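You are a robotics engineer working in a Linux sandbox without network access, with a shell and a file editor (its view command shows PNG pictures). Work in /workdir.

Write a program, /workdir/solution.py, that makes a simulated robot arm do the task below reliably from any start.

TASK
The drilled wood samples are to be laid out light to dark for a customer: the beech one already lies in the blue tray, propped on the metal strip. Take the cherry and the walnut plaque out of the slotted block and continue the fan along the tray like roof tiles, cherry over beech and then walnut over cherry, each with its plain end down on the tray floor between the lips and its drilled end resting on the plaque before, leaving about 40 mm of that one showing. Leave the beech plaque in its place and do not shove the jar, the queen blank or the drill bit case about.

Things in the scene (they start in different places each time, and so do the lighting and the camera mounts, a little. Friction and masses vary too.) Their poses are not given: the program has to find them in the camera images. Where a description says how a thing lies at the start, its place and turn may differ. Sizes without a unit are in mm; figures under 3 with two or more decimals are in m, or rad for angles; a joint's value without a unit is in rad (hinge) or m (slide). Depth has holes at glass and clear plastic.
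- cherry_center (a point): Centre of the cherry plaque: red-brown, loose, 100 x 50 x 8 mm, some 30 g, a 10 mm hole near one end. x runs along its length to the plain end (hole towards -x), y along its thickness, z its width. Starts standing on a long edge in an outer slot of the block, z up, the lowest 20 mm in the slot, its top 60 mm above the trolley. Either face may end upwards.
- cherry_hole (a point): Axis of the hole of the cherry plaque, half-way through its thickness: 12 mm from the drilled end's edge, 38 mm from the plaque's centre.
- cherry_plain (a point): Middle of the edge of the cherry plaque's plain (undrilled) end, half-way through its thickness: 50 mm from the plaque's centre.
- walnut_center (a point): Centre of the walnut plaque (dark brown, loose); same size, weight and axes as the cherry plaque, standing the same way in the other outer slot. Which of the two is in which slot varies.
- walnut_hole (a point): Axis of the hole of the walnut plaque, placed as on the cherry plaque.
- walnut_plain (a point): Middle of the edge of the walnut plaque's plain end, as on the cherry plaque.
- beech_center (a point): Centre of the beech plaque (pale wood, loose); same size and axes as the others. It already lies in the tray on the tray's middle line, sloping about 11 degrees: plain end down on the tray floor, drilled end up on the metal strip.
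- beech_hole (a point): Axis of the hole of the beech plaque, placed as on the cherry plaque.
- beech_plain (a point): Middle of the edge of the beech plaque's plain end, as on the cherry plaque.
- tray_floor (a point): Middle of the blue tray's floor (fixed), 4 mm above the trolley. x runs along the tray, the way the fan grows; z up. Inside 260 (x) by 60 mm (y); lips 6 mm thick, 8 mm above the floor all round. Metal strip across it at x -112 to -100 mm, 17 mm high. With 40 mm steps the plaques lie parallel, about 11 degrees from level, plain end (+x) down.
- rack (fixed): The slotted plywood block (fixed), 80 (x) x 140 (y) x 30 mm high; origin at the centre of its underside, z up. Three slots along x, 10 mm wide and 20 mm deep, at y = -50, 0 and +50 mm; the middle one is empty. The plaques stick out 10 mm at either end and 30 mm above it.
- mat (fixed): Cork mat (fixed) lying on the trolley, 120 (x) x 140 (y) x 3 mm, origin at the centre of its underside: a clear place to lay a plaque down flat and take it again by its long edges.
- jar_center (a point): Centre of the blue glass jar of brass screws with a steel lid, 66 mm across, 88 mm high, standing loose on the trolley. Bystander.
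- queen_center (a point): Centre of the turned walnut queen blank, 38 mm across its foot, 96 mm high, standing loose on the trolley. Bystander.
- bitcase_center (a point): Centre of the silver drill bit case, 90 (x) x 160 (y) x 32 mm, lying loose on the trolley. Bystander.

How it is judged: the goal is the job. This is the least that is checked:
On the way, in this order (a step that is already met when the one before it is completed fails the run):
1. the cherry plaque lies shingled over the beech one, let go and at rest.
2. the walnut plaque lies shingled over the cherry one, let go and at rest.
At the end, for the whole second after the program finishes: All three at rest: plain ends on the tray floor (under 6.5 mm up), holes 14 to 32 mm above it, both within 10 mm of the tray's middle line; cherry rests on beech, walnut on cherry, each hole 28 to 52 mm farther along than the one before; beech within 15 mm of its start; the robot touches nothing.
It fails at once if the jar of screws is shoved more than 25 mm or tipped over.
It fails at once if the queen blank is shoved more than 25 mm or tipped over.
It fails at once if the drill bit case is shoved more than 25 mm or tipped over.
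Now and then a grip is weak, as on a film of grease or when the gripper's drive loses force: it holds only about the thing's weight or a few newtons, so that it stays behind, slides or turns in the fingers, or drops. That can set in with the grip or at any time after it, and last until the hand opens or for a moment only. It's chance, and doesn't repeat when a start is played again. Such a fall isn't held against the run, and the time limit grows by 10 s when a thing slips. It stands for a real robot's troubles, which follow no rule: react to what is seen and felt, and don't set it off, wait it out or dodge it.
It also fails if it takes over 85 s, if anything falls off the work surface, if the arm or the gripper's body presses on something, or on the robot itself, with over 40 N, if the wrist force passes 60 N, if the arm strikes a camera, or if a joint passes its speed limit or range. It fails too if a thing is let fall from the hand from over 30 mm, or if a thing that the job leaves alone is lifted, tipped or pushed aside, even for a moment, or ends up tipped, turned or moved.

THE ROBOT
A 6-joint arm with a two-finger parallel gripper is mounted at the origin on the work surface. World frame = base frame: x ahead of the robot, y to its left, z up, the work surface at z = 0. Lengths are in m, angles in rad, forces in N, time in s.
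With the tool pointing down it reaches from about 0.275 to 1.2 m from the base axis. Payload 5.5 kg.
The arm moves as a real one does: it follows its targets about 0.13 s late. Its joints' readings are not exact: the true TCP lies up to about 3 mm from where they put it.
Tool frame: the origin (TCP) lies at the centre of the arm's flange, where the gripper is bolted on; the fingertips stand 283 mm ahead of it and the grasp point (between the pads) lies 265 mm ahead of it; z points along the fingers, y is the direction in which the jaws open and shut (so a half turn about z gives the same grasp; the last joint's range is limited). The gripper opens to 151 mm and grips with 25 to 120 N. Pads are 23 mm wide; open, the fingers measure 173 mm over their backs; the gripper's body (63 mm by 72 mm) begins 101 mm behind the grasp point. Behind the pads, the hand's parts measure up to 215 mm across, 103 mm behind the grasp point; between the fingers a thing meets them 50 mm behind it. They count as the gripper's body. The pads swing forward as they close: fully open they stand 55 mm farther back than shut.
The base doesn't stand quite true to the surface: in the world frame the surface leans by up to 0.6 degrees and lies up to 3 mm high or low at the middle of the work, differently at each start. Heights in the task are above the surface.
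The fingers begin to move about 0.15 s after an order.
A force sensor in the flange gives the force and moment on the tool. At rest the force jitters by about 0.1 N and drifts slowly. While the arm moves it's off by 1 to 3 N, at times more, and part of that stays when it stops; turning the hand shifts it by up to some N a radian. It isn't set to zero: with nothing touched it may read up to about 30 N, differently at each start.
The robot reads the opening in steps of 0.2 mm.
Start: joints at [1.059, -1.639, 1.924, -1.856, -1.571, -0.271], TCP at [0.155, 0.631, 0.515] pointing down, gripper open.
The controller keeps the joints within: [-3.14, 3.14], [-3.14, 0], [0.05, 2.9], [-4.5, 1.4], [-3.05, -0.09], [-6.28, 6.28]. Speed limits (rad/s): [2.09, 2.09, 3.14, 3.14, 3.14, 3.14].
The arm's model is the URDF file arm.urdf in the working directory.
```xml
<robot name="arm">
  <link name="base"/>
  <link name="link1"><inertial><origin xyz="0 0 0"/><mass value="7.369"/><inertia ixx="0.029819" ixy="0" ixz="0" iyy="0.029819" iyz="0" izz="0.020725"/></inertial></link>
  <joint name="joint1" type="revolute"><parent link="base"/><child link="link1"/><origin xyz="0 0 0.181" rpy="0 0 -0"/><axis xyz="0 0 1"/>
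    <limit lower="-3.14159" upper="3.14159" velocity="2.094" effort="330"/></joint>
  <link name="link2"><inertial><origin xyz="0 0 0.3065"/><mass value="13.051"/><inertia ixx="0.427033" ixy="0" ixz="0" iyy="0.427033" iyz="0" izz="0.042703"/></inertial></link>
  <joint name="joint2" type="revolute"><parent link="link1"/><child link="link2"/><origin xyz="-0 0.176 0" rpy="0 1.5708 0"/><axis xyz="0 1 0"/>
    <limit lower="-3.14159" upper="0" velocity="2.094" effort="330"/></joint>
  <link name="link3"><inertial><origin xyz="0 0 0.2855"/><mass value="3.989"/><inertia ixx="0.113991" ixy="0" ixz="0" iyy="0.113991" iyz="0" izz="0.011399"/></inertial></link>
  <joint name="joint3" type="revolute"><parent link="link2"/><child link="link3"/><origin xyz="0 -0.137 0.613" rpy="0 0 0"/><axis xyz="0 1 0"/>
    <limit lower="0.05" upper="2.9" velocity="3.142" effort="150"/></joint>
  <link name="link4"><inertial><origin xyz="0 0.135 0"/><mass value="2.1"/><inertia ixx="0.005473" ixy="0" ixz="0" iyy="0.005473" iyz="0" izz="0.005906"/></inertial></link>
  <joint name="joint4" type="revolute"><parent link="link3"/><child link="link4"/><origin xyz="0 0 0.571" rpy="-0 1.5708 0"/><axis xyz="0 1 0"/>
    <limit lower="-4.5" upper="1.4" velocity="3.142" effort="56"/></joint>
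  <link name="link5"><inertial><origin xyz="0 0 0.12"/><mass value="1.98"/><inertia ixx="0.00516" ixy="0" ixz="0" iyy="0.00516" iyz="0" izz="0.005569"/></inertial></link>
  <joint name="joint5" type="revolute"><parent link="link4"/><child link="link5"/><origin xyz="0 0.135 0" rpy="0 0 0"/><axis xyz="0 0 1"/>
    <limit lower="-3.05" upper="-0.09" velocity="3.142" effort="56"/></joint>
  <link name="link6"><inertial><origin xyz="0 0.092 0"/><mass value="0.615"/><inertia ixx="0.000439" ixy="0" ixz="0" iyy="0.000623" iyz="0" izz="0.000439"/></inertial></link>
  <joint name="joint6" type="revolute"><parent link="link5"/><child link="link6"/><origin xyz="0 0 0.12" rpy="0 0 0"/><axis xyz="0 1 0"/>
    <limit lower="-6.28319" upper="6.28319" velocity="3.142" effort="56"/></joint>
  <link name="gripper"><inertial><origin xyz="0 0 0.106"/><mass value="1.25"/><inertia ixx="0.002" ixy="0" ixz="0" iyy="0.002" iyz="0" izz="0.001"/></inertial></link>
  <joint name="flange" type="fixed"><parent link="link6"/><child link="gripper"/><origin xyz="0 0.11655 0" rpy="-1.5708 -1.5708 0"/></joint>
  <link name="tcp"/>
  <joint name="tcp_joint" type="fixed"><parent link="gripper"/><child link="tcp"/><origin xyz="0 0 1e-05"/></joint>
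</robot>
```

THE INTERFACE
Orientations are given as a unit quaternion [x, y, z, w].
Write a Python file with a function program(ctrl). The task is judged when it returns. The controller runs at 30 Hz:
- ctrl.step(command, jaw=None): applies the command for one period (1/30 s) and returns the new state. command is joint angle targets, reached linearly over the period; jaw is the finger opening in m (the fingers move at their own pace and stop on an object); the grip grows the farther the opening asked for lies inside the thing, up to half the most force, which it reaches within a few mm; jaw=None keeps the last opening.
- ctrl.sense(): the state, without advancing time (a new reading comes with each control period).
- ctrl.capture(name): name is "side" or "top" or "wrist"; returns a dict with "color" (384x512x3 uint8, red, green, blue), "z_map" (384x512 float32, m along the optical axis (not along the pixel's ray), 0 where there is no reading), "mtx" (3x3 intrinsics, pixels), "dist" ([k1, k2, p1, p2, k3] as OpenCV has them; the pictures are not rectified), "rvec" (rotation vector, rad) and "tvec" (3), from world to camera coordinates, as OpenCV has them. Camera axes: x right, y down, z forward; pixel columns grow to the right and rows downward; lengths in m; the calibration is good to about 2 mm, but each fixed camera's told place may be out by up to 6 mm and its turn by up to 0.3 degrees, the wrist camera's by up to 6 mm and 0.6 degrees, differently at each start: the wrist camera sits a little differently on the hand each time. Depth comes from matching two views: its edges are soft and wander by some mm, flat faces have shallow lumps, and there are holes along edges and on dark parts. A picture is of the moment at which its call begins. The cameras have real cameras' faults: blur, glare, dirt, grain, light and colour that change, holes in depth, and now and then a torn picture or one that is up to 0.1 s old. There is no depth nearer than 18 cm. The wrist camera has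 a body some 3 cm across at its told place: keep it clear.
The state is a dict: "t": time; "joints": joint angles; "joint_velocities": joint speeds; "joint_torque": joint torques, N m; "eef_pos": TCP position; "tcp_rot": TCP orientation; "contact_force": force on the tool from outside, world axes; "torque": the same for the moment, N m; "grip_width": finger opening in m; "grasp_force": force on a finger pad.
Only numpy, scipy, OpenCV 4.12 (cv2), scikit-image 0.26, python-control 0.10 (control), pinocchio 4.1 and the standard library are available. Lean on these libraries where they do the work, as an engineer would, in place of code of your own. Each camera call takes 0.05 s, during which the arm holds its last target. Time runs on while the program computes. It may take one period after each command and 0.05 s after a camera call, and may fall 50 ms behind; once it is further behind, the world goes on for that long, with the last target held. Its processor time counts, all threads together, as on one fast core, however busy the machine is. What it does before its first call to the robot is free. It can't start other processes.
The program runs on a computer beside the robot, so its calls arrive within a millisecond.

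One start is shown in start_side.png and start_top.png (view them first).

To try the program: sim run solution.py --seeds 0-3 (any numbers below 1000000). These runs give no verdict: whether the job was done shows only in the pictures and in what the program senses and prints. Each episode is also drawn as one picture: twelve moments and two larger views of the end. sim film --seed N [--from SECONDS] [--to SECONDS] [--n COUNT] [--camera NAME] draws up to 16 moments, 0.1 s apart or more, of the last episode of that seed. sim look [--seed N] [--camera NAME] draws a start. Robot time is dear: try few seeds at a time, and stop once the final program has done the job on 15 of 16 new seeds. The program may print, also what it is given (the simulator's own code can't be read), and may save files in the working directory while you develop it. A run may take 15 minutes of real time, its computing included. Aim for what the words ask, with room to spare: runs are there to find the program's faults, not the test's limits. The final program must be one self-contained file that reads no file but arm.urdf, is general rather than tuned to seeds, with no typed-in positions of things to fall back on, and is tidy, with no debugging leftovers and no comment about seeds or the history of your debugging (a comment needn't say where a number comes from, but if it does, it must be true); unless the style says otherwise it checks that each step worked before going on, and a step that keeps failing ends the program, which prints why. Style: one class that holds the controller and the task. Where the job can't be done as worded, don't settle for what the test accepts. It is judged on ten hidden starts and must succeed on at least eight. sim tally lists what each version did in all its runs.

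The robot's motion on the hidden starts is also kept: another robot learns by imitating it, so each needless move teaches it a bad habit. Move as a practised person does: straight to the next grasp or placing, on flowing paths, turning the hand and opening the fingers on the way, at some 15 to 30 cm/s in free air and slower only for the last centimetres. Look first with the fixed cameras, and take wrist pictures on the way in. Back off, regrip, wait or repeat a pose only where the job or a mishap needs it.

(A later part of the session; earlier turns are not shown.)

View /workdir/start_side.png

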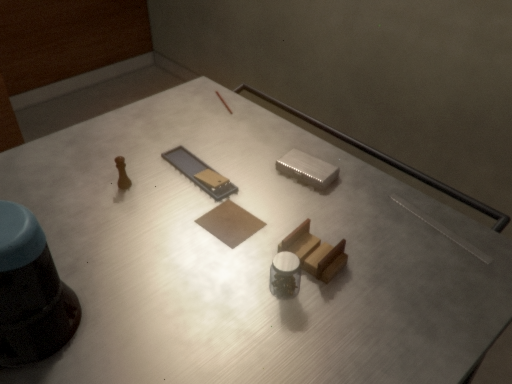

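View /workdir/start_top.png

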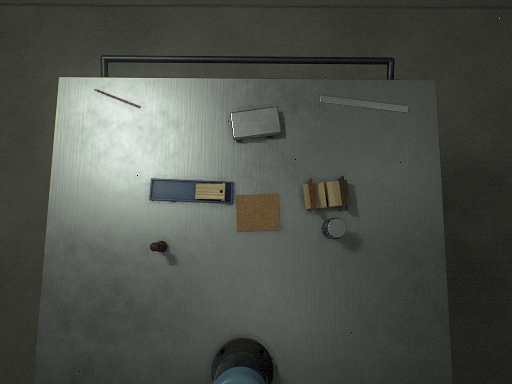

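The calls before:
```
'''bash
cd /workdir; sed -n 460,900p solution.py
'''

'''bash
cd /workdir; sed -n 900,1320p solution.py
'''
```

```text
        if mat is not None:
            self.fixed["mat"] = mat
        self.place_plaques(top, side)

    def levelled(self, view):
        """The camera's pose, corrected so that the work surface comes out at z = 0."""
        points = self.cloud(view, stride=4)
        for band in (0.03, 0.008, 0.004):
            points = points[np.abs(points[:, 2]) < band]
            a, b, c = np.linalg.lstsq(np.c_[points[:, :2], np.ones(len(points))], points[:, 2])[0]
            level = make_pose(-UP * c, turn([-b, a, 0]))
            points, view.pose = to_world(level, points), level @ view.pose
        return view.pose

    def tint(self, view, points):
        """Shares of red, green and blue at points, with the picture's cast taken out."""
        pixels, _ = self.project(view, points)
        colors = np.vstack([self.sample(view.color, part)
                            for part in np.array_split(pixels, len(pixels) // 30000 + 1)])
        colors = colors / np.median(view.color[::8, ::8], (0, 1)) + 0.05
        return (colors / colors.sum(1, keepdims=True)).T

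    def redness(self, view, points):
        red, green, blue = self.tint(view, points)
        return red - green - np.abs(green - blue) / 2

    @staticmethod
    def match(image, corner, cell, relief, half, half_turns):
        """Pose at which a relief fits a raster best; None if it fits nowhere."""
        size = int((np.hypot(*half[:2]) + 0.015) / cell)
        cells = grid(*[np.arange(-size, size + 1) * cell] * 2, [0])
        padded = np.pad(image, size)
        best, found = 0.35, None
        for yaw in np.arange(0, half_turns * np.pi, np.radians(10)):
            local = cells @ turn(UP * yaw)
            template = relief(local[:, 0], local[:, 1]).reshape(2 * size + 1, -1).astype(np.float32)
            template = cv2.GaussianBlur(template, (0, 0), 0.8)
            under = (template > 0).astype(np.float32)
            misfit = (cv2.matchTemplate(padded ** 2, under, cv2.TM_CCORR)
                      - 2 * cv2.matchTemplate(padded, template, cv2.TM_CCORR))
            lowest, _, (column, row), _ = cv2.minMaxLoc(misfit)
            explained = -lowest / np.sum(template ** 2)
            if explained > best:
                position = np.r_[corner + cell * np.array([row, column]), 0]
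                best, found = explained, make_pose(position, turn(UP * yaw))
        return found

    @staticmethod
    def fit_relief(points, pose, relief, half, blur):
        """Refine the pose of a thing on the surface from the heights of points."""
        cell, reach = 0.001, half[:2] + 0.025
        x, y = np.meshgrid(*[np.arange(-r, r, cell) + cell / 2 for r in reach], indexing="ij")
        heights = cv2.GaussianBlur(relief(x, y), (0, 0), blur / cell)
        local = to_local(pose, points)
        local = local[np.all(np.abs(local[:, :2]) < half[:2] + 0.015, 1)]
        local = local[::len(local) // 2500 + 1]

        def motion(change):
            return make_pose(change[:3], turn(change[3:] / half.max()))

        def misfit(change):
            moved = to_local(motion(change), local)
            where = (moved[:, :2] + reach).T / cell - 0.5
            return np.r_[moved[:, 2] - ndimage.map_coordinates(heights, where, order=1), 0.3 * change]

        fit = optimize.least_squares(misfit, np.zeros(6), loss="soft_l1", f_scale=0.002,
                                     x_scale=0.005, max_nfev=12, ftol=1e-4, gtol=None)
        return pose @ motion(fit.x)

    def place_plaques(self, top, side):
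        """Tell cherry from walnut by redness, and note where the three plaques are."""
        rack = self.fixed["rack"]
        if rack[:3, 0] @ rack[:3, 3] < 0:
            rack = rack @ make_pose(rotation=turn(UP * np.pi))
        slots = [rack @ make_pose([0, y, SLOT_FLOOR + PLAQUE[2]]) for y in (-SLOT_Y, SLOT_Y)]

        def redness(pose):
            total = 0
            for view, doubt in ((top, 0.004), (side, 0.012)):
                ridge = grid(np.linspace(-0.035, 0.035, 15), np.linspace(-doubt, doubt, 7), [0.022])
                total += np.median(self.redness(view, to_world(pose, ridge)).reshape(15, 7), 0).max()
            return total

        walnut, cherry = sorted(slots, key=redness)
        self.wood_votes = redness(cherry) - redness(walnut)
        plain_x = STRIP_X[1] + STRIP_HEIGHT / np.tan(BEECH_SLOPE)
        beech = raised(self.fixed["tray"], TRAY_FLOOR) @ lying_plaque(plain_x, BEECH_SLOPE)
        along = self.fixed["tray"][:3, 0]
        beech[:3, 3] += along * (along @ (self.fit_plaque(top, beech) - beech)[:3, 3])
        self.plaques = {"beech": beech, "cherry": cherry, "walnut": walnut}
        # The holes are too small for the fixed cameras. Until the wrist camera has looked, they are
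        # taken to be at the ends nearer the robot.
        self.hole_votes = {"cherry": 0.1, "walnut": 0.1}

    def shift_map(self, shift):
        """Move the whole map onto what the wrist camera has just measured."""
        self.map_shift += shift
        for pose in [*self.fixed.values(), *self.plaques.values()]:
            pose[:3, 3] += shift
        for foot, _, _ in self.posts:
            foot += shift

    # ---------------------------------------------------------------- wrist measurements

    def outline_gaps(self, view, pose, half, reach):
        """Points on a box's outline, directions across it, and how far off the picture has it."""
        eye = to_local(pose, view.pose[:3, 3])
        pieces = []
        for along in range(3):
            i, j = (along + 1) % 3, (along + 2) % 3
            for side_i, side_j in itertools.product((-1, 1), repeat=2):
                if (side_i * eye[i] > half[i]) != (side_j * eye[j] > half[j]):
                    count = max(2, round(half[along] / 0.005))
                    edge = np.zeros((4 * count, 3))
                    edge[:, along] = np.linspace(-1, 1, 4 * count) * (half[along] - 0.002)
                    edge[:, i], edge[:, j] = side_i * half[i], side_j * half[j]
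                    pieces.append(edge.reshape(count, 4, 3))
        points = to_world(pose, np.vstack(pieces))
        middles = points.mean(1)
        across = unit(np.cross(points[:, -1] - points[:, 0], middles - view.pose[:3, 3]))
        across *= np.sign(np.sum(across * (middles - pose[:3, 3]), 1))[:, None]
        offsets = np.arange(-reach - 0.002, reach + 0.0021, 0.0005)
        pixels, depths = self.project(view, points[:, :, None] + across[:, None, None] * offsets[:, None])
        colors = np.sqrt(self.sample(view.color, pixels, cv2.INTER_LINEAR).mean(1) + 4)
        measured = self.sample(view.depth, pixels)
        hidden = np.mean((measured > 0) & (measured < depths - 0.012), (1, 2)) > 0.3
        hidden |= np.mean(measured[:, :, :4] > 0, (1, 2)) < 0.3
        if hidden.all():
            return middles[:0], across[:0], offsets[:0], offsets[:0]

        own = np.median(colors[~hidden, :3], (0, 1))
        shade = (colors - own) @ unit(own)
        hue = np.linalg.norm(colors - own - shade[..., None] * unit(own), axis=-1)
        unlike = np.hypot(hue, 0.35 * shade)
        rise = ndimage.gaussian_filter1d(unlike, 1.2, order=1)[:, 3:-3]
        # Where the depth falls away behind the edge, it tells the outline from a lit crease near it.
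        beyond = np.mean((measured == 0) | (measured > depths + 0.012), 1)
        falls = (beyond[:, :3].mean(1) < 0.4) & (beyond[:, -3:].mean(1) > 0.6)
        brink = offsets[-1] - 0.0005 * beyond.sum(1, keepdims=True)
        rise[falls] *= np.exp(-((offsets[3:-3] - brink[falls]) / 0.002) ** 2)
        # Elsewhere near edges count most, and those with the box's own colour just inside them.
        rise[~falls] *= np.exp(-(unlike[~falls, :-6] / 0.8) ** 2 - (offsets[3:-3] / (reach + 0.001)) ** 2)
        rows, peak = np.arange(len(rise)), rise[:, 1:-1].argmax(1) + 1
        before, top, after = (rise[rows, peak + k] for k in (-1, 0, 1))
        good = ~hidden & (top > 0.04) & (top > before) & (top > after)
        fraction = 0.5 * (after - before) / np.maximum(2 * top - before - after, 1e-6)
        gaps = offsets[peak + 3] + 0.0005 * fraction
        return middles[good], across[good], gaps[good], np.minimum(top[good] / 0.15, 1)

    def face_gaps(self, view, pose, half, reach):
        """Points on a box's visible faces, their normals, and how far off the depth has them."""
        eye = to_local(pose, view.pose[:3, 3])
        local = to_local(pose, self.cloud(view, pose, half + reach, 1 if half.max() < 0.03 else 2))
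        gaps = np.where(np.abs(eye) > half, local * np.sign(eye) - half, -1)
        face = gaps.argmax(1)
        gaps = gaps.max(1)
        inside = np.abs(local) < half - 0.002
        inside[np.arange(len(face)), face] = True
        keep = np.flatnonzero(inside.all(1) & (np.abs(gaps) < reach))
        keep = keep[::len(keep) // 400 + 1]
        normals = (pose[:3, :3] * np.sign(eye)).T[face[keep]]
        weights = np.full(len(keep), np.sqrt(min(1, 60 / max(len(keep), 1))))
        return to_world(pose, local[keep]), normals, gaps[keep], weights

    def fit_plaque(self, view, pose):
        """Refine a pose so that the outline fits the colours and the faces fit the depth."""
        for reach in (0.006, 0.003, 0.002):
            points, normals, gaps, weights = map(np.concatenate, zip(
                self.outline_gaps(view, pose, PLAQUE, reach), self.face_gaps(view, pose, PLAQUE, reach)))
            effect = np.c_[normals, np.cross(points - pose[:3, 3], normals) / PLAQUE[0]]
            change = robust_solution(effect, gaps, weights, reach / 4)
            pose = nudged(pose, np.r_[change[:3], change[3:] / PLAQUE[0]])
        return pose

    def calibrate_wrist_camera(self, view):
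        """Improve the wrist camera's place from where it sees the two empty fingers."""
        trial = SimpleNamespace(**{**vars(view), "pose": view.pose.copy()})
        for reach in (0.008, 0.005, 0.003, 0.002):
            tips, faces = [], []
            for side in (-1, 1):
                finger = view.hand @ make_pose([0, side * (view.opening / 2 + FINGER[1]),
                                                tip_ahead(view.opening) - FINGER[2]])
                outline = self.outline_gaps(trial, finger, FINGER, reach)
                # Of the outline only the tip's near edge counts: the others are rounded or hidden.
                on_tip = np.all(to_local(finger, outline[0])[:, ::2] > FINGER[::2] - 0.0005, 1)
                tips.append([part[on_tip] for part in outline])
                faces.append(self.face_gaps(trial, finger, FINGER, reach))
            _, normals, gaps, weights = map(np.concatenate, zip(*tips, *faces))
            trial.pose[:3, 3] -= robust_solution(normals, gaps, weights, reach / 4)
        if self.camera_shifts and sum(len(tip[0]) for tip in tips) < 2:
            return
        self.camera_shifts.append(self.camera_shift + (trial.pose - view.pose)[:3, 3] @ view.hand[:3, :3])
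        shift = np.median(self.camera_shifts, 0)
        view.pose[:3, 3] += view.hand[:3, :3] @ (shift - self.camera_shift)
        self.camera_shift = shift

    def plaque_scores(self, view, poses, tolerance=0.003):
        """How well the depth shows a plaque's face at each of the poses, from -1 to 1."""
        face = grid(np.linspace(-0.048, 0.048, 9), [0], np.linspace(-0.024, 0.024, 6))
        around = np.vstack([grid(np.linspace(-0.04, 0.04, 6), [0], [-0.030, 0.030]),
                            grid([-0.055, 0.055], [0], np.linspace(-0.02, 0.02, 4))])
        sight = view.pose[:3, 3] - poses[:, :3, 3]
        facing = np.sum(poses[:, :3, 1] * unit(sight), 1)
        centres = poses[:, :3, 3] + poses[:, :3, 1] * np.sign(facing)[:, None] * PLAQUE[1]
        points = np.vstack([face, around]) @ poses[:, :3, :3].transpose(0, 2, 1) + centres[:, None]
        pixels, depths = self.project(view, points)
        measured = self.sample(view.depth, pixels)
        behind = (measured - depths) * np.maximum(np.abs(facing), 0.3)[:, None] / tolerance
        on_plane = np.maximum(1 - behind ** 2 / 2, 0)
        count = len(face)
        return ((on_plane - (behind > 2))[:, :count].sum(1) - on_plane[:, count:].sum(1)) / count

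    def measure_plaque(self, view, guesses):
        """The refined best of the guessed poses; None if the picture shows no plaque there."""
        best = guesses[self.plaque_scores(view, guesses).argmax()]
        pose = self.fit_plaque(view, best)
        return pose if self.plaque_scores(view, pose[None])[0] > 0.3 else None

    @staticmethod
    def poses_around(pose, reach):
        steps = np.arange(-reach, reach + 1e-6, 0.003)
        shifts = grid(steps, steps, steps[np.abs(steps) < 0.0125]) @ pose[:3, :3].T
        poses = np.tile(pose, (len(shifts), 1, 1))
        poses[:, :3, 3] += shifts
        return poses

    def hole_evidence(self, view, pose):
        """From -1 to 1: positive if the hole shows at the pose's -x end, negative at its +x end."""
        face = np.sign(to_local(pose, view.pose[:3, 3])[1]) * PLAQUE[1]
        patch = grid(np.arange(-0.009, 0.0091, 0.001), [0], np.arange(-0.004, 0.0091, 0.001))
        patch[:, 2] *= np.sign(pose[2, 2])
        radius = np.linalg.norm(patch, axis=1)
        marks = []
        for x in (HOLE_X, -HOLE_X):
            pixels, depths = self.project(view, to_world(pose, patch + [x, face, 0]))
            colors = np.sqrt(self.sample(view.color, pixels, cv2.INTER_LINEAR))
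            wood = np.median(colors[radius > 0.0065], 0)
            deeper = np.abs(self.sample(view.depth, pixels) - depths) > 0.003
            odd = np.linalg.norm(colors - wood, axis=1) + deeper
            marks.append(max(odd[radius < 0.0045].mean() - np.median(odd[radius > 0.0065]), 0))
        return (marks[0] - marks[1]) / (marks[0] + marks[1] + 0.3)

    def hole_first(self, name, view, pose):
        """The pose, turned end for end if the pictures so far put the hole at its +x end."""
        votes = self.hole_votes[name] + self.hole_evidence(view, pose)
        self.hole_votes[name] = abs(votes)
        return pose if votes >= 0 else pose @ END_OVER

    def check_woods(self, view):
        """Compare the colours of the two plaques from close by, while both stand in the block."""
        shades = []
        for name in UNDER:
            points = self.cloud(view, raised(self.plaques[name], 0.012), PLAQUE + [-0.02, 0.003, -0.016])
            if len(points) < 100:
                return
            shades.append(np.median(self.redness(view, points)))
        self.wood_votes += 3 * (shades[0] - shades[1])
        if self.wood_votes < 0:
            self.wood_votes *= -1
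            self.plaques.update(cherry=self.plaques["walnut"], walnut=self.plaques["cherry"])
            raise RuntimeError("the cherry plaque is the one in the other slot")

    def measure_held(self, view):
        """Update the pose of the plaque in the hand, even if it has slid or turned there."""
        expected = view.hand @ self.held.pose
        seen = self.measure_plaque(view, expected[None])
        if seen is None or not within(seen, expected, 0.003, 3):
            shifts = grid(np.arange(-0.028, 0.029, 0.004), [0], np.arange(-0.012, 0.029, 0.004))
            poses = []
            for angle in np.radians(np.arange(-90, 90, 9)):
                turned = np.tile(nudged(self.held.pose, np.r_[0, 0, 0, Y * angle]), (len(shifts), 1, 1))
                turned[:, :3, 3] += shifts
                poses.append(view.hand @ turned)
            seen = self.measure_plaque(view, np.vstack(poses))
        if seen is not None:
            self.held.pose = np.linalg.inv(view.hand) @ self.hole_first(self.held.name, view, seen)
            self.held.pose[1, 3] = 0        # the pads centre it
        return seen is not None

    def measure_tray(self, view):
        """Correct the map from what the hand and the plaques leave in sight of the tray."""
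        tray = fitted = self.fixed["tray"]
        points = self.cloud(view, tray, TRAY + [0.03, 0.03, 0.024], 2)
        for name in self.plaques.keys() - self.lost:
            points = points[box_distance(points, self.plaques[name], PLAQUE) > 0.006]
        if len(points) < 400:
            return False
        for blur in (0.004, 0.0015):
            fitted = self.fit_relief(points, fitted, bare_tray_relief, TRAY, blur)
        local = to_local(fitted, points)
        on_lips = np.abs(np.abs(local[:, 1]) - TRAY[1] + LIP / 2) < LIP / 3
        on_lips &= np.abs(local[:, 0]) < TRAY[0]
        if on_lips.sum() < 30 or abs(np.median(local[on_lips, 2]) - 2 * TRAY[2]) > 0.003:
            return False
        self.shift_map(fitted[:3, 3] - tray[:3, 3])
        turning = fitted @ np.linalg.inv(self.fixed["tray"])
        for name, pose in self.plaques.items():
            if box_distance(pose[:3, 3], fitted, TRAY) < 0.025:
                self.plaques[name] = turning @ pose
        self.fixed["tray"] = fitted
        return True

    def in_tray(self, name, x):
        """A point on a plaque's long axis, measured from the middle of the tray's floor."""
        return to_local(self.fixed["tray"], to_world(self.plaques[name], X * x)) - UP * TRAY_FLOOR

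    def showing(self, name):
        """How much farther along the tray a plaque lies than the one under it."""
        return self.in_tray(name, HOLE_X)[0] - self.in_tray(UNDER[name], HOLE_X)[0]

    def shingled(self, name):
        if name in self.lost:
            return False
        plain, hole = self.in_tray(name, PLAQUE[0]), self.in_tray(name, HOLE_X)
        return (plain[2] < 0.007 and 0.015 < hole[2] < 0.030 and abs(self.showing(name) - STEP) < 0.010
                and max(abs(plain[1]), abs(hole[1])) < 0.009 and abs(self.plaques[name][2, 1]) > 0.9)

    # ---------------------------------------------------------------- planning

    def distances(self, points, skip=None):
        """Distances of points from the surface and the job's things, and from the bystanders."""
        def standing(name, half):
            return box_distance(points, raised(self.fixed[name], half[2]), half)

        tray = self.fixed["tray"]
        hollow = box_distance(points, raised(tray, TRAY_FLOOR + 1), np.r_[TRAY[:2] - LIP, 1])
        strip = tray @ make_pose([np.mean(STRIP_X), 0, TRAY_FLOOR])
        things = [points[:, 2] - self.map_shift[2], standing("rack", RACK),
                  np.maximum(standing("tray", TRAY), -hollow),
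                  box_distance(points, strip, np.array([np.ptp(STRIP_X) / 2, TRAY[1] - LIP, STRIP_HEIGHT]))]
        things += [standing("mat", MAT + [0.008, 0.008, 0])] if "mat" in self.fixed else []
        things += [box_distance(points, pose, PLAQUE) for name, pose in self.plaques.items()
                   if name not in self.lost and name != skip]
        bystanders = [standing("case", CASE)]
        for foot, radius, height in self.posts:
            aside = np.linalg.norm(points[:, :2] - foot[:2], axis=1) - radius
            above = points[:, 2] - foot[2] - height
            bystanders.append(np.hypot(np.maximum(aside, 0), np.maximum(above, 0)))
        return np.min(things, 0), np.min(bystanders, 0)

    def room(self, poses, outline, skip=None):
        """Least distance of an outline at several poses from the things, and from the bystanders."""
        points = np.vstack([to_world(pose, outline) for pose in poses])
        points = points[points[:, 2] < max(0.135, points[:, 2].min() + 0.001)]
        things, bystanders = self.distances(points, skip)
        return things.min(), bystanders.min()

    def wrist_height(self, pose):
        """Height of the lowest wrist joint with the hand at a pose; 0 if that is out of reach."""
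        joints = self.joints
        for between in self.turning_path(pose, np.linspace(0, 1, 6)[1:]):
            joints = self.solve_joints(between, joints)
            if joints is None:
                return 0
        return min(self.data.oMi[k].translation[2] for k in (4, 5, 6))

    def turning_path(self, goal, progress):
        """Poses on the line from the hand to goal; heading and lean change separately."""
        start = self.hand_pose(self.joints)
        change = hand_angles(goal) - hand_angles(start)
        change[0], _ = heading_change(start, goal, self.joints[5])
        poses = np.tile(np.eye(4), (len(progress), 1, 1))
        poses[:, :3, :3] = hand_rotation(hand_angles(start) + np.outer(progress, change))
        poses[:, :3, 3] = start[:3, 3] + np.outer(progress, goal[:3, 3] - start[:3, 3])
        return poses

    def margin_at(self, pose, width, skip=None, spare=1):
        """Distance from the bystanders of a hand working at a pose; None if it does not fit.

        A plan asks for spare room, so that it still fits (spare=0) once things are measured better.
        """
        if tilt(pose) > MAX_TILT + 0.06 * (1 - spare):
            return None
        finger_margin = FINGER_MARGIN * (1 + spare) / 2
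        shut = self.room([pose], hand_outline(width), skip)
        if shut[0] < finger_margin:
            return None
        passed = [make_pose(way * d) @ pose for way in (way_out(pose), UP) for d in (0.012, 0.03, 0.055)]
        opened = self.room([pose, *passed], hand_outline(width + SLACK), skip)
        things, bystanders = np.minimum(shut, opened)
        fits = (things >= finger_margin and bystanders > BYSTANDER_MARGIN + 0.004 * spare
                and self.wrist_height(pose) > WRIST_HEIGHT + 0.015 * spare)
        return bystanders if fits else None

    def tile_pose(self, name):
        """Where a plaque is to lie in the tray."""
        plain_x = self.in_tray(UNDER[name], PLAQUE[0])[0] - PLAQUE[1] * np.sin(LAYING_SLOPE)
        return raised(self.fixed["tray"], TRAY_FLOOR) @ lying_plaque(plain_x + STEP, LAYING_SLOPE)

    @staticmethod
    def laying_pose(target, grip, width):
        """The hand pose that holds a plaque, and the fingertips too, just above a target."""
        pose = target @ grip
        back = width / 2 + 2 * FINGER[1]
        tips = grid([-FINGER[0], FINGER[0]], [-back, back], [tip_ahead(width - GIVE)])
        beyond = to_world(target, PLAQUE_OUTLINE)[:, 2].min() - to_world(pose, tips)[:, 2].min()
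        return raised(pose, RELEASE_GAP + max(beyond, 0))

    def choose_grip(self, name, target):
        """The best grip that also fits at the target, if one is given; None if there is none."""
        hand = self.hand_pose(self.joints)
        options = []
        for plaque in (self.plaques[name], self.plaques[name] @ FACE_OVER):
            for grip in GRIPS:
                pick, place = plaque @ grip.pose, None
                if tilt(pick) > MAX_TILT:
                    continue
                cost, stations = grip.cost + tilt(pick) ** 2, [hand, pick]
                if target is not None:
                    place = self.laying_pose(target, grip.pose, grip.width)
                    camera_low = place[2, 0] < -0.2
                    cost += tilt(place) ** 2 + 2.5 * camera_low
                    stations.append(place)
                options.append((cost + effort(stations, self.joints[5]), plaque, grip, pick, place))
        best, lowest = None, np.inf
        for cost, plaque, grip, pick, place in sorted(options, key=lambda option: option[0]):
            if cost >= lowest:
                break
            margin = self.margin_at(pick, grip.width, name)
            if margin is not None and place is not None:
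                at_place = self.margin_at(raised(place, 0.003), grip.width, name)
                margin = None if at_place is None else min(margin, at_place)
            if margin is not None:
                cost += 100 * max(0, 0.016 - margin)
                if cost < lowest:
                    best, lowest = (plaque, grip), cost
        return best

    def tray_goal(self):
        """The hand pose that lays the held plaque in the tray, with the likelier face up."""
        target = self.tile_pose(self.held.name)
        released = make_pose(-UP * squeeze_swing(self.held.width)) @ self.held.pose
        return min((self.laying_pose(target, np.linalg.inv(pose), self.held.width)
                    for pose in (released, released @ FACE_OVER)), key=tilt)

    def parking_goal(self):
        """A hand pose that sets the held plaque down on or near the mat, as flat as it can."""
        between = (self.fixed["rack"] + self.fixed["tray"]) / 2
        middle = self.fixed.get("mat", between)[:3, 3] + UP * (2 * MAT[2] + RELEASE_GAP)
        plaque = to_world(self.held.pose, PLAQUE_OUTLINE)
        outline = np.vstack([plaque, hand_outline(self.held.width)])
```

```text
        outline = np.vstack([plaque, hand_outline(self.held.width)])
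        lean = max(np.radians(np.arange(-54, 55)),
                   key=lambda a: abs(hand_rotation([0, 0, a])[2] @ self.held.pose[:3, 1]))
        heading = hand_angles(self.hand_pose(self.joints))[0]
        options = grid(*[[0, -0.03, 0.03, -0.09, 0.09]] * 2, np.radians(np.arange(-135, 136, 45)))
        for x, y, swing in sorted(options, key=lambda o: np.hypot(*o[:2]) + 0.015 * abs(o[2])):
            rotation = hand_rotation([heading + swing, 0, lean])
            offset = np.r_[(rotation @ self.held.pose[:3, 3])[:2], (outline @ rotation[2]).min()]
            goal = make_pose(middle + [x, y, 0] - offset, rotation)
            if (min(self.room([raised(goal, 0.02)], plaque * 1.3)) > 0.012
                    and self.margin_at(raised(goal, 0.003), self.held.width) is not None):
                return goal
        raise RuntimeError("there is no clear place to set the plaque down")

    def plan_route(self, goal, leave, arrive, gently=True):
        """A rounded, timed path to goal that clears everything.

        leave and arrive each hold two offsets, a near and a far one, from the start and the goal;
        they shape the two ends, and the hand turns between them.
        """
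        start = self.hand_pose(self.joints)
        outline = hand_outline(max(self.jaw, self.state["grip_width"]))
        if self.held:
            outline = np.vstack([outline, to_world(self.held.pose, PLAQUE_OUTLINE)])

        def poses_at(distances):
            turn_begins, turn_ends = done[len(done) // 6], done[3 * len(done) // 4]
            progress = np.clip((distances - turn_begins) / (turn_ends - turn_begins), 0, 1)
            poses = self.turning_path(goal, (1 - np.cos(np.pi * progress)) / 2)
            poses[:, :3, 3] = interpolate.make_interp_spline(done, path, 1)(distances)
            return poses

        for extra in (0, 0.015, 0.03, 0.05, 0.08, 0.12):
            out, back = start[:3, 3] + leave[1] + UP * extra, goal[:3, 3] + arrive[1] + UP * extra
            along = (back - out) * min(0.4, 0.16 / (np.linalg.norm(back - out) + 1e-6))
            corners = np.array([start[:3, 3], start[:3, 3] + leave[0], out, out + along,
                                back - along, back, goal[:3, 3] + arrive[0], goal[:3, 3]])
            spline = interpolate.BSpline(np.r_[0, 0, np.linspace(0, 1, 7), 1, 1], corners, 2)
            path = spline(np.linspace(0, 1, 241))
            steps = np.linalg.norm(np.diff(path, axis=0), axis=1) + 1e-6
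            done = np.r_[0, np.cumsum(steps)]
            if done[-1] < 2 * END_ZONE:
                break
            things, bystanders = self.room(poses_at(np.linspace(END_ZONE, done[-1] - END_ZONE, 24)), outline)
            if things > 0.012 and bystanders > 0.016:
                break

        poses, left = poses_at(done), done[-1] - done[1:]
        bend = np.linalg.norm(np.gradient(np.diff(path, axis=0) / steps[:, None], axis=0), axis=1) / steps
        landing = np.minimum(0.015 + 2.3 * left, 0.04 + 1.3 * left) if gently else 0.06 + 3.5 * left
        speed = np.minimum(SPEED, np.min([0.05 + 3.5 * done[1:], np.sqrt(1.2 / (bend + 1e-6)), landing], 0))
        flange = np.linalg.norm(np.diff(path - PIVOT * poses[:, :3, 2], axis=0), axis=1)
        turned = np.linalg.norm(np.diff(poses[:, :3, :3], axis=0), axis=(1, 2)) / np.sqrt(2)
        times = np.r_[0, np.cumsum(np.max([steps / speed, flange / SPEED, turned / TURN_RATE], 0))]
        window = np.hanning(13)
        ticks = np.interp(np.arange(-0.13, times[-1] + 0.2, PERIOD), times, done)
        ticks = np.clip(ndimage.convolve1d(ticks, window / window.sum(), mode="nearest"), 0, done[-1])
        return SimpleNamespace(poses=poses_at(ticks), done=ticks, left=done[-1] - ticks, goal=goal)

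    # ---------------------------------------------------------------- moving

    def follow(self, route, on_leaving=None, aim=None):
        """Move along a route. Returns at its end, or on a touch within its last millimetres.

        on_leaving() is called once the hand is clear of its start. aim(view) gives the goal as a
        wrist picture shows it, or None; it is asked on the way in until two answers agree.
        """
        correction, wanted = np.zeros(6), np.zeros(6)
        answers, next_look = [], FIRST_LOOK
        forces = collections.deque(maxlen=12)
        for pose, done, left in zip(route.poses, route.done, route.left):
            if on_leaving and done > 0.04:
                on_leaving()
                on_leaving = None
            elif aim and not on_leaving and left < next_look:
                next_look = left - LOOK_SPACING
                goal, confirmed = self.take_aim(aim, answers, must_succeed=left < LAST_LOOK)
                if goal is not None:
                    if not within(goal, route.goal, 0.028, 12):
                        raise RuntimeError("the goal is not where it was expected")
                    wanted = difference(goal, route.goal)
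                if confirmed:
                    aim = None
            correction += 0.22 * (wanted - correction)
            self.move_hand(nudged(pose, correction))
            if self.held and not self.gripping():
                raise RuntimeError(f"the {self.held.name} plaque has slipped out of the hand")
            if done < 0.008:        # still coming off whatever it touched
                forces.clear()
            forces.append(np.array(self.state["contact_force"]))
            push = forces[-1] - np.median(forces, 0)
            if np.linalg.norm(push) > BUMP_FORCE or (left < 0.012 and push[2] > TOUCH_FORCE):
                self.joints = np.array(self.state["joints"], float)
                self.command(self.joints)
                if within(self.hand_pose(self.joints), nudged(route.goal, wanted), 0.004, 3):
                    return
                raise RuntimeError("the hand has met something on its way")
        self.settle()

    def take_aim(self, aim, answers, must_succeed):
        """One more answer from aim, and whether it agrees with an earlier one.

        A torn or misread picture gives an answer that agrees with no other.
        """
        for _ in range(5):
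            goal = aim(self.look())
            confirmed = goal is not None and any(within(goal, old, 0.002, 2.5) for old in answers)
            if goal is not None:
                answers.append(goal)
            if confirmed or not must_succeed:
                return goal, confirmed
            self.settle()
        raise RuntimeError("the wrist camera does not show the goal clearly")

    def departure(self):
        """Offsets that take the empty hand up and out from where it is."""
        hand = self.hand_pose(self.joints)
        distance = np.clip(0.125 - hand[2, 3], 0, 0.085)
        return way_out(hand) * distance * 0.3, way_out(hand) * distance

    def move_to(self, goal):
        route = self.plan_route(goal, self.departure(), np.zeros((2, 3)), gently=False)
        self.follow(route, self.check_laid)

    def close_on(self, width):
        """Grip, drawing back by as much as the pads swing forward while they squeeze."""
        hand = self.hand_pose(self.joints)
        for opening in width + np.r_[0.005, 0.002, np.linspace(0, -2 * GIVE, 8)]:
            self.jaw = opening
            share = np.clip((width - opening) / (2 * GIVE) + 0.15, 0, 1)
            self.move_hand(hand @ make_pose(-UP * share * squeeze_swing(width)))
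        self.jaw = width - SQUEEZE

    # ---------------------------------------------------------------- the job

    def pick(self, name):
        """Go to a plaque and grip it, in a way that also suits the tray if there is one."""
        choice = self.choose_grip(name, self.tile_pose(name)) or self.choose_grip(name, None)
        if choice is None:
            self.lost.add(name)
            raise RuntimeError(f"the hand has no room to grip the {name} plaque")
        self.plaques[name], grip = choice

        def on_leaving():
            self.check_laid()
            self.jaw = grip.width + SLACK

        def aim(view):
            if abs(view.opening - self.jaw) < 0.001:
                self.calibrate_wrist_camera(view)
            seen = self.measure_plaque(view, self.poses_around(self.plaques[name], 0.015))
            if seen is None:
                self.lost.add(name)
                return None
            if name in self.untouched:
                self.shift_map(seen[:3, 3] - self.plaques[name][:3, 3])
            self.lost.discard(name)
            if len(self.untouched) == 2:
                self.check_woods(view)
            self.plaques[name] = self.hole_first(name, view, seen)
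            if self.plaques[name] is not seen:
                raise RuntimeError(f"the hole of the {name} plaque is at its other end")
            if self.room([seen @ grip.pose], hand_outline(self.jaw), name)[1] < BYSTANDER_MARGIN:
                raise RuntimeError(f"a bystander is too near the {name} plaque for this grip")
            return seen @ grip.pose

        hand, goal = self.hand_pose(self.joints), self.plaques[name] @ grip.pose
        way_in = np.outer([0.27, 1], way_out(goal))
        above = (hand - goal)[:3, 3] @ way_in[1]
        lined_up = within(hand, make_pose(way_in[1] * above) @ goal, min(0.005 + 0.4 * above, 0.03), 12)
        if lined_up and self.jaw > grip.width:      # after a slip the hand may be on its way in already
            self.jaw = grip.width + SLACK
            self.follow(self.plan_route(goal, np.zeros((2, 3)), 0.8 * above * way_in), None, aim)
        else:
            self.follow(self.plan_route(goal, self.departure(), 0.11 * way_in), on_leaving, aim)

        self.close_on(grip.width)
        self.untouched.discard(name)
        self.lost.add(name)
        in_hand = np.linalg.inv(self.hand_pose(self.joints)) @ self.plaques[name]
        self.held = SimpleNamespace(name=name, width=grip.width, pose=in_hand)
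        if not self.wait(0.5, lambda: self.gripping() and self.state["grasp_force"] > FIRM_GRIP):
            self.let_go()
            raise RuntimeError(f"the grip on the {name} plaque is not firm")

    def place(self, due):
        """Carry the held plaque to the tray or, if it cannot be laid there as it is, to the mat."""
        name, planned = self.held.name, self.held.pose
        goal = self.tray_goal()
        to_tray = name == due and self.margin_at(raised(goal, 0.003), self.held.width, spare=0) is not None
        if not to_tray:
            goal = self.parking_goal()

        def check_hold(view):
            seen = self.measure_held(view)
            if not within(self.held.pose, planned, 0.006, 6):
                raise RuntimeError(f"the {name} plaque has moved in the fingers")
            return seen

        def aim(view):
            return self.tray_goal() if check_hold(view) and self.measure_tray(view) else None

        lowest = to_world(self.hand_pose(self.joints) @ planned, PLAQUE_OUTLINE)[:, 2].min()
        way_up = np.outer([0.3, 1], UP)
        route = self.plan_route(goal, np.clip(0.085 - lowest, 0, 0.075) * way_up, 0.09 * way_up)
        self.follow(route, lambda: check_hold(self.look()), aim if to_tray else None)

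        self.plaques[name] = raised(self.hand_pose(self.joints) @ self.held.pose, -0.003)
        if not self.let_go():
            raise RuntimeError("the fingers do not open")
        if not to_tray:
            self.withdraw()
            raise RuntimeError(f"the {name} plaque had to be set down, to be taken again")
        self.plaques[name] = self.tile_pose(name)
        self.lost.discard(name)
        self.unchecked = name

    def let_go(self):
        """Open the hand, slowly at first so as not to flick the plaque. True once it is open."""
        width, self.held = self.held.width, None
        for opening in width + np.r_[np.linspace(-2 * GIVE, 0.001, 6), SLACK]:
            self.jaw = opening
            self.command(self.joints)
        return self.wait(1.0, lambda: self.state["grip_width"] > self.jaw - SLACK / 2)

    def check_laid(self):
        """Look at the plaque that was last let go; stop and look again if it seems amiss."""
        name, self.unchecked = self.unchecked, None
        if name is None:
            return
        for attempt in range(3):
            self.plaques[name] = self.tile_pose(name)
            if attempt == 2:
                self.settle()
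            view = self.look()
            self.measure_tray(view)
            seen = self.measure_plaque(view, self.poses_around(self.plaques[name], 0.009))
            if seen is not None:
                self.plaques[name] = seen
                if self.shingled(name):
                    print(f"the {name} plaque lies on the {UNDER[name]} one, leaving "
                          f"{1000 * self.showing(name):.0f} mm of it showing")
                    return
        self.lost.add(name)
        raise RuntimeError(f"the {name} plaque does not lie as it should")

    def withdraw(self):
        hand = self.hand_pose(self.joints)
        self.move_to(make_pose(way_out(hand) * 0.09) @ hand)

    # ---------------------------------------------------------------- mishaps

    def loose_heaps(self, view):
        """Heaps of brownish points that the map does not explain, the largest first."""
        level = SimpleNamespace(**vars(view))
        nearest = cv2.erode(np.where(view.depth > 0, view.depth, np.float32(9)), np.ones((11, 11)))
        level.depth = view.depth * (view.depth - nearest < 0.15 * view.depth)    # soft edges go
        level.pose = raised(self.levelled(level), self.map_shift[2])
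        points = self.cloud(level, stride=1 if np.median(view.depth) > 0.8 else 2)
        height, reach = points[:, 2] - self.map_shift[2], np.hypot(points[:, 0], points[:, 1])
        points = points[(height > 0.004) & (height < 0.11) & (reach > 0.25) & (reach < 1.2)]
        if len(points) == 0:
            return []
        red, _, blue = self.tint(level, points)
        things, bystanders = self.distances(points)
        x, y, z = np.abs(to_local(view.hand, points) - UP * (tip_ahead(view.opening) - 0.1)).T
        on_hand = (x < 0.03) & (y < 0.11) & (z < 0.106) & ((y > view.opening / 2 - 0.002) | (z < 0.05))
        points = points[(red - blue > 0.02) & (things > 0.0045) & (bystanders > 0.005) & ~on_hand]
        if len(points) == 0:
            return []
        cells = np.floor((points[:, :2] - points[:, :2].min(0)) / 0.006).astype(int)
        taken = np.zeros(cells.max(0) + 1, bool)
        taken[tuple(cells.T)] = True
        heaps = ndimage.label(taken)[0][tuple(cells.T)]
        sizes = np.bincount(heaps)
        points = to_world(view.pose, to_local(level.pose, points))
        return [points[heaps == heap] for heap in np.argsort(-sizes)[:3] if sizes[heap] > 70]

    def rough_pose(self, view, points):
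        """Pose of a plaque from the flat patch, a face or a long edge, that most points lie on."""
        triples = points[np.random.default_rng(0).integers(len(points), size=(120, 3))]
        normals = unit(np.cross(triples[:, 1] - triples[:, 0], triples[:, 2] - triples[:, 0]) + 1e-12)
        on_plane = np.abs(points @ normals.T - np.sum(normals * triples[:, 0], 1)) < 0.0015
        patch = points[on_plane[:, on_plane.sum(0).argmax()]]
        middle = patch.mean(0)
        axes = np.linalg.svd(patch - middle, full_matrices=False)[2]
        box = cv2.boxPoints(cv2.minAreaRect(((patch - middle) @ axes[:2].T).astype(np.float32))) @ axes[:2]
        short, long = sorted((box[1] - box[0], box[2] - box[1]), key=np.linalg.norm)
        normal, along = axes[2] * np.sign(axes[2] @ (view.pose[:3, 3] - middle)), unit(long)
        middle = middle + box.mean(0)
        if np.linalg.norm(short) < 0.016:
            return make_pose(middle - normal * PLAQUE[2], np.c_[along, np.cross(normal, along), normal])
        return make_pose(middle - normal * PLAQUE[1], np.c_[along, normal, np.cross(along, normal)])

    def is_mapped(self, pose):
        """Whether a pose is that of a plaque whose place is known anyway."""
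        return any(np.all(np.abs(to_local(self.plaques[name], pose[:3, 3])) < [0.03, 0.006, 0.02])
                   or (name in self.untouched and box_distance(pose[:3, 3], self.plaques[name], PLAQUE) < 0.01)
                   for name in self.plaques.keys() - self.lost)

    def review_tray(self, view):
        """Measure the tray and the plaques in it again, as far as they are in sight."""
        if np.linalg.norm((view.hand - self.fixed["tray"])[:2, 3]) < 0.22 and self.measure_tray(view):
            for name in self.plaques.keys() - self.lost - self.untouched:
                seen = self.measure_plaque(view, self.poses_around(self.plaques[name], 0.009))
                if seen is not None and self.plaque_scores(view, seen[None])[0] > 0.45:
                    self.plaques[name] = seen

    def sight(self, name, trust_rough=False):
        """Look for a lost plaque with the wrist camera. Returns where it may be, if not found."""
        view = self.look()
        self.review_tray(view)
        seen, likely = None, None
        for heap in self.loose_heaps(view):
            rough = self.rough_pose(view, heap)
            if not self.is_mapped(rough):
                likely = rough if likely is None else likely
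                guesses = np.vstack([self.plaques[name][None], self.poses_around(rough, 0.018)])
                seen = self.measure_plaque(view, guesses)
                if seen is not None and not self.is_mapped(seen):
                    break
                seen = None
        if seen is None and (likely is None or not trust_rough):
            return None if likely is None else likely[:3, 3]

        pose = likely if seen is None else seen
        if not within(pose, self.plaques[name], 0.02, 20):
            self.hole_votes[name] = 0.0
        level = self.levelled(SimpleNamespace(**vars(view))) @ np.linalg.inv(view.pose)
        surface = pose[2, 3] - to_world(level, pose[:3, 3])[2]
        self.shift_map(UP * (surface - self.map_shift[2]))
        self.plaques[name] = pose if seen is None else self.hole_first(name, view, pose)
        self.untouched.discard(name)
        self.lost.discard(name)
        return None

    def spot_from_above(self):
        view = self.look("top")
        view.pose = make_pose(self.map_shift) @ self.top_pose
        heaps = self.loose_heaps(view)
        return heaps[0].mean(0) if heaps else None

    def search(self, name):
        """Find a lost plaque: from where the hand is if it can, else from right above it."""
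        place = self.sight(name)
        if name not in self.lost:
            return
        if place is None:
            place = self.spot_from_above()
        for share in (0.45, 1.0):       # of the way back to the start, to clear the top camera's view
            if place is None:
                self.move_to(self.turning_path(self.home, [share])[0])
                place = self.spot_from_above()
        if place is None:
            raise RuntimeError(f"no camera shows the {name} plaque")
        rotation = hand_rotation([hand_angles(self.hand_pose(self.joints))[0], 0, 0])
        self.move_to(make_pose(place + 0.12 * UP - 0.03 * rotation[:, 0], rotation))
        for trust_rough in (False, True):
            self.sight(name, trust_rough)
            if name not in self.lost:
                return
        raise RuntimeError(f"the wrist camera does not show the {name} plaque")

    def recover(self):
        """Stop, and open the hand if it has lost its plaque."""
        self.brake()
        if self.held and not self.gripping():
            self.let_go()
            self.wait(0.3)

    def prepare(self):
        """Map the scene while the fingers go to their working opening, then calibrate on them."""
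        self.jaw = 2 * PLAQUE[0] + SLACK
        self.command(self.joints)
        self.survey()
        self.wait(1.0, lambda: abs(self.state["grip_width"] - self.jaw) < 0.0005)
        for _ in range(3):
            self.calibrate_wrist_camera(self.look())

    def next_step(self):
        """Do what the job needs next. True when it is finished."""
        if not self.plaques:
            self.prepare()
        due = next((name for name in UNDER if not self.shingled(name)), None)
        if self.held:
            self.place(due)
        elif due is None:
            self.withdraw()
            return True
        elif due in self.lost:
            self.search(due)
        else:
            self.pick(due)
        return False

    def run(self):
        troubles = 0
        while troubles <= MOST_TROUBLES:
            try:
                if self.next_step():
                    print("the plaques lie light to dark")
                    return
            except RuntimeError as trouble:
                print(f"{self.state['t']:.1f} s: {trouble}")
                troubles += 1
                self.recover()
        print("giving up: these troubles keep coming back")


def program(ctrl):
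    Shingler(ctrl).run()
```

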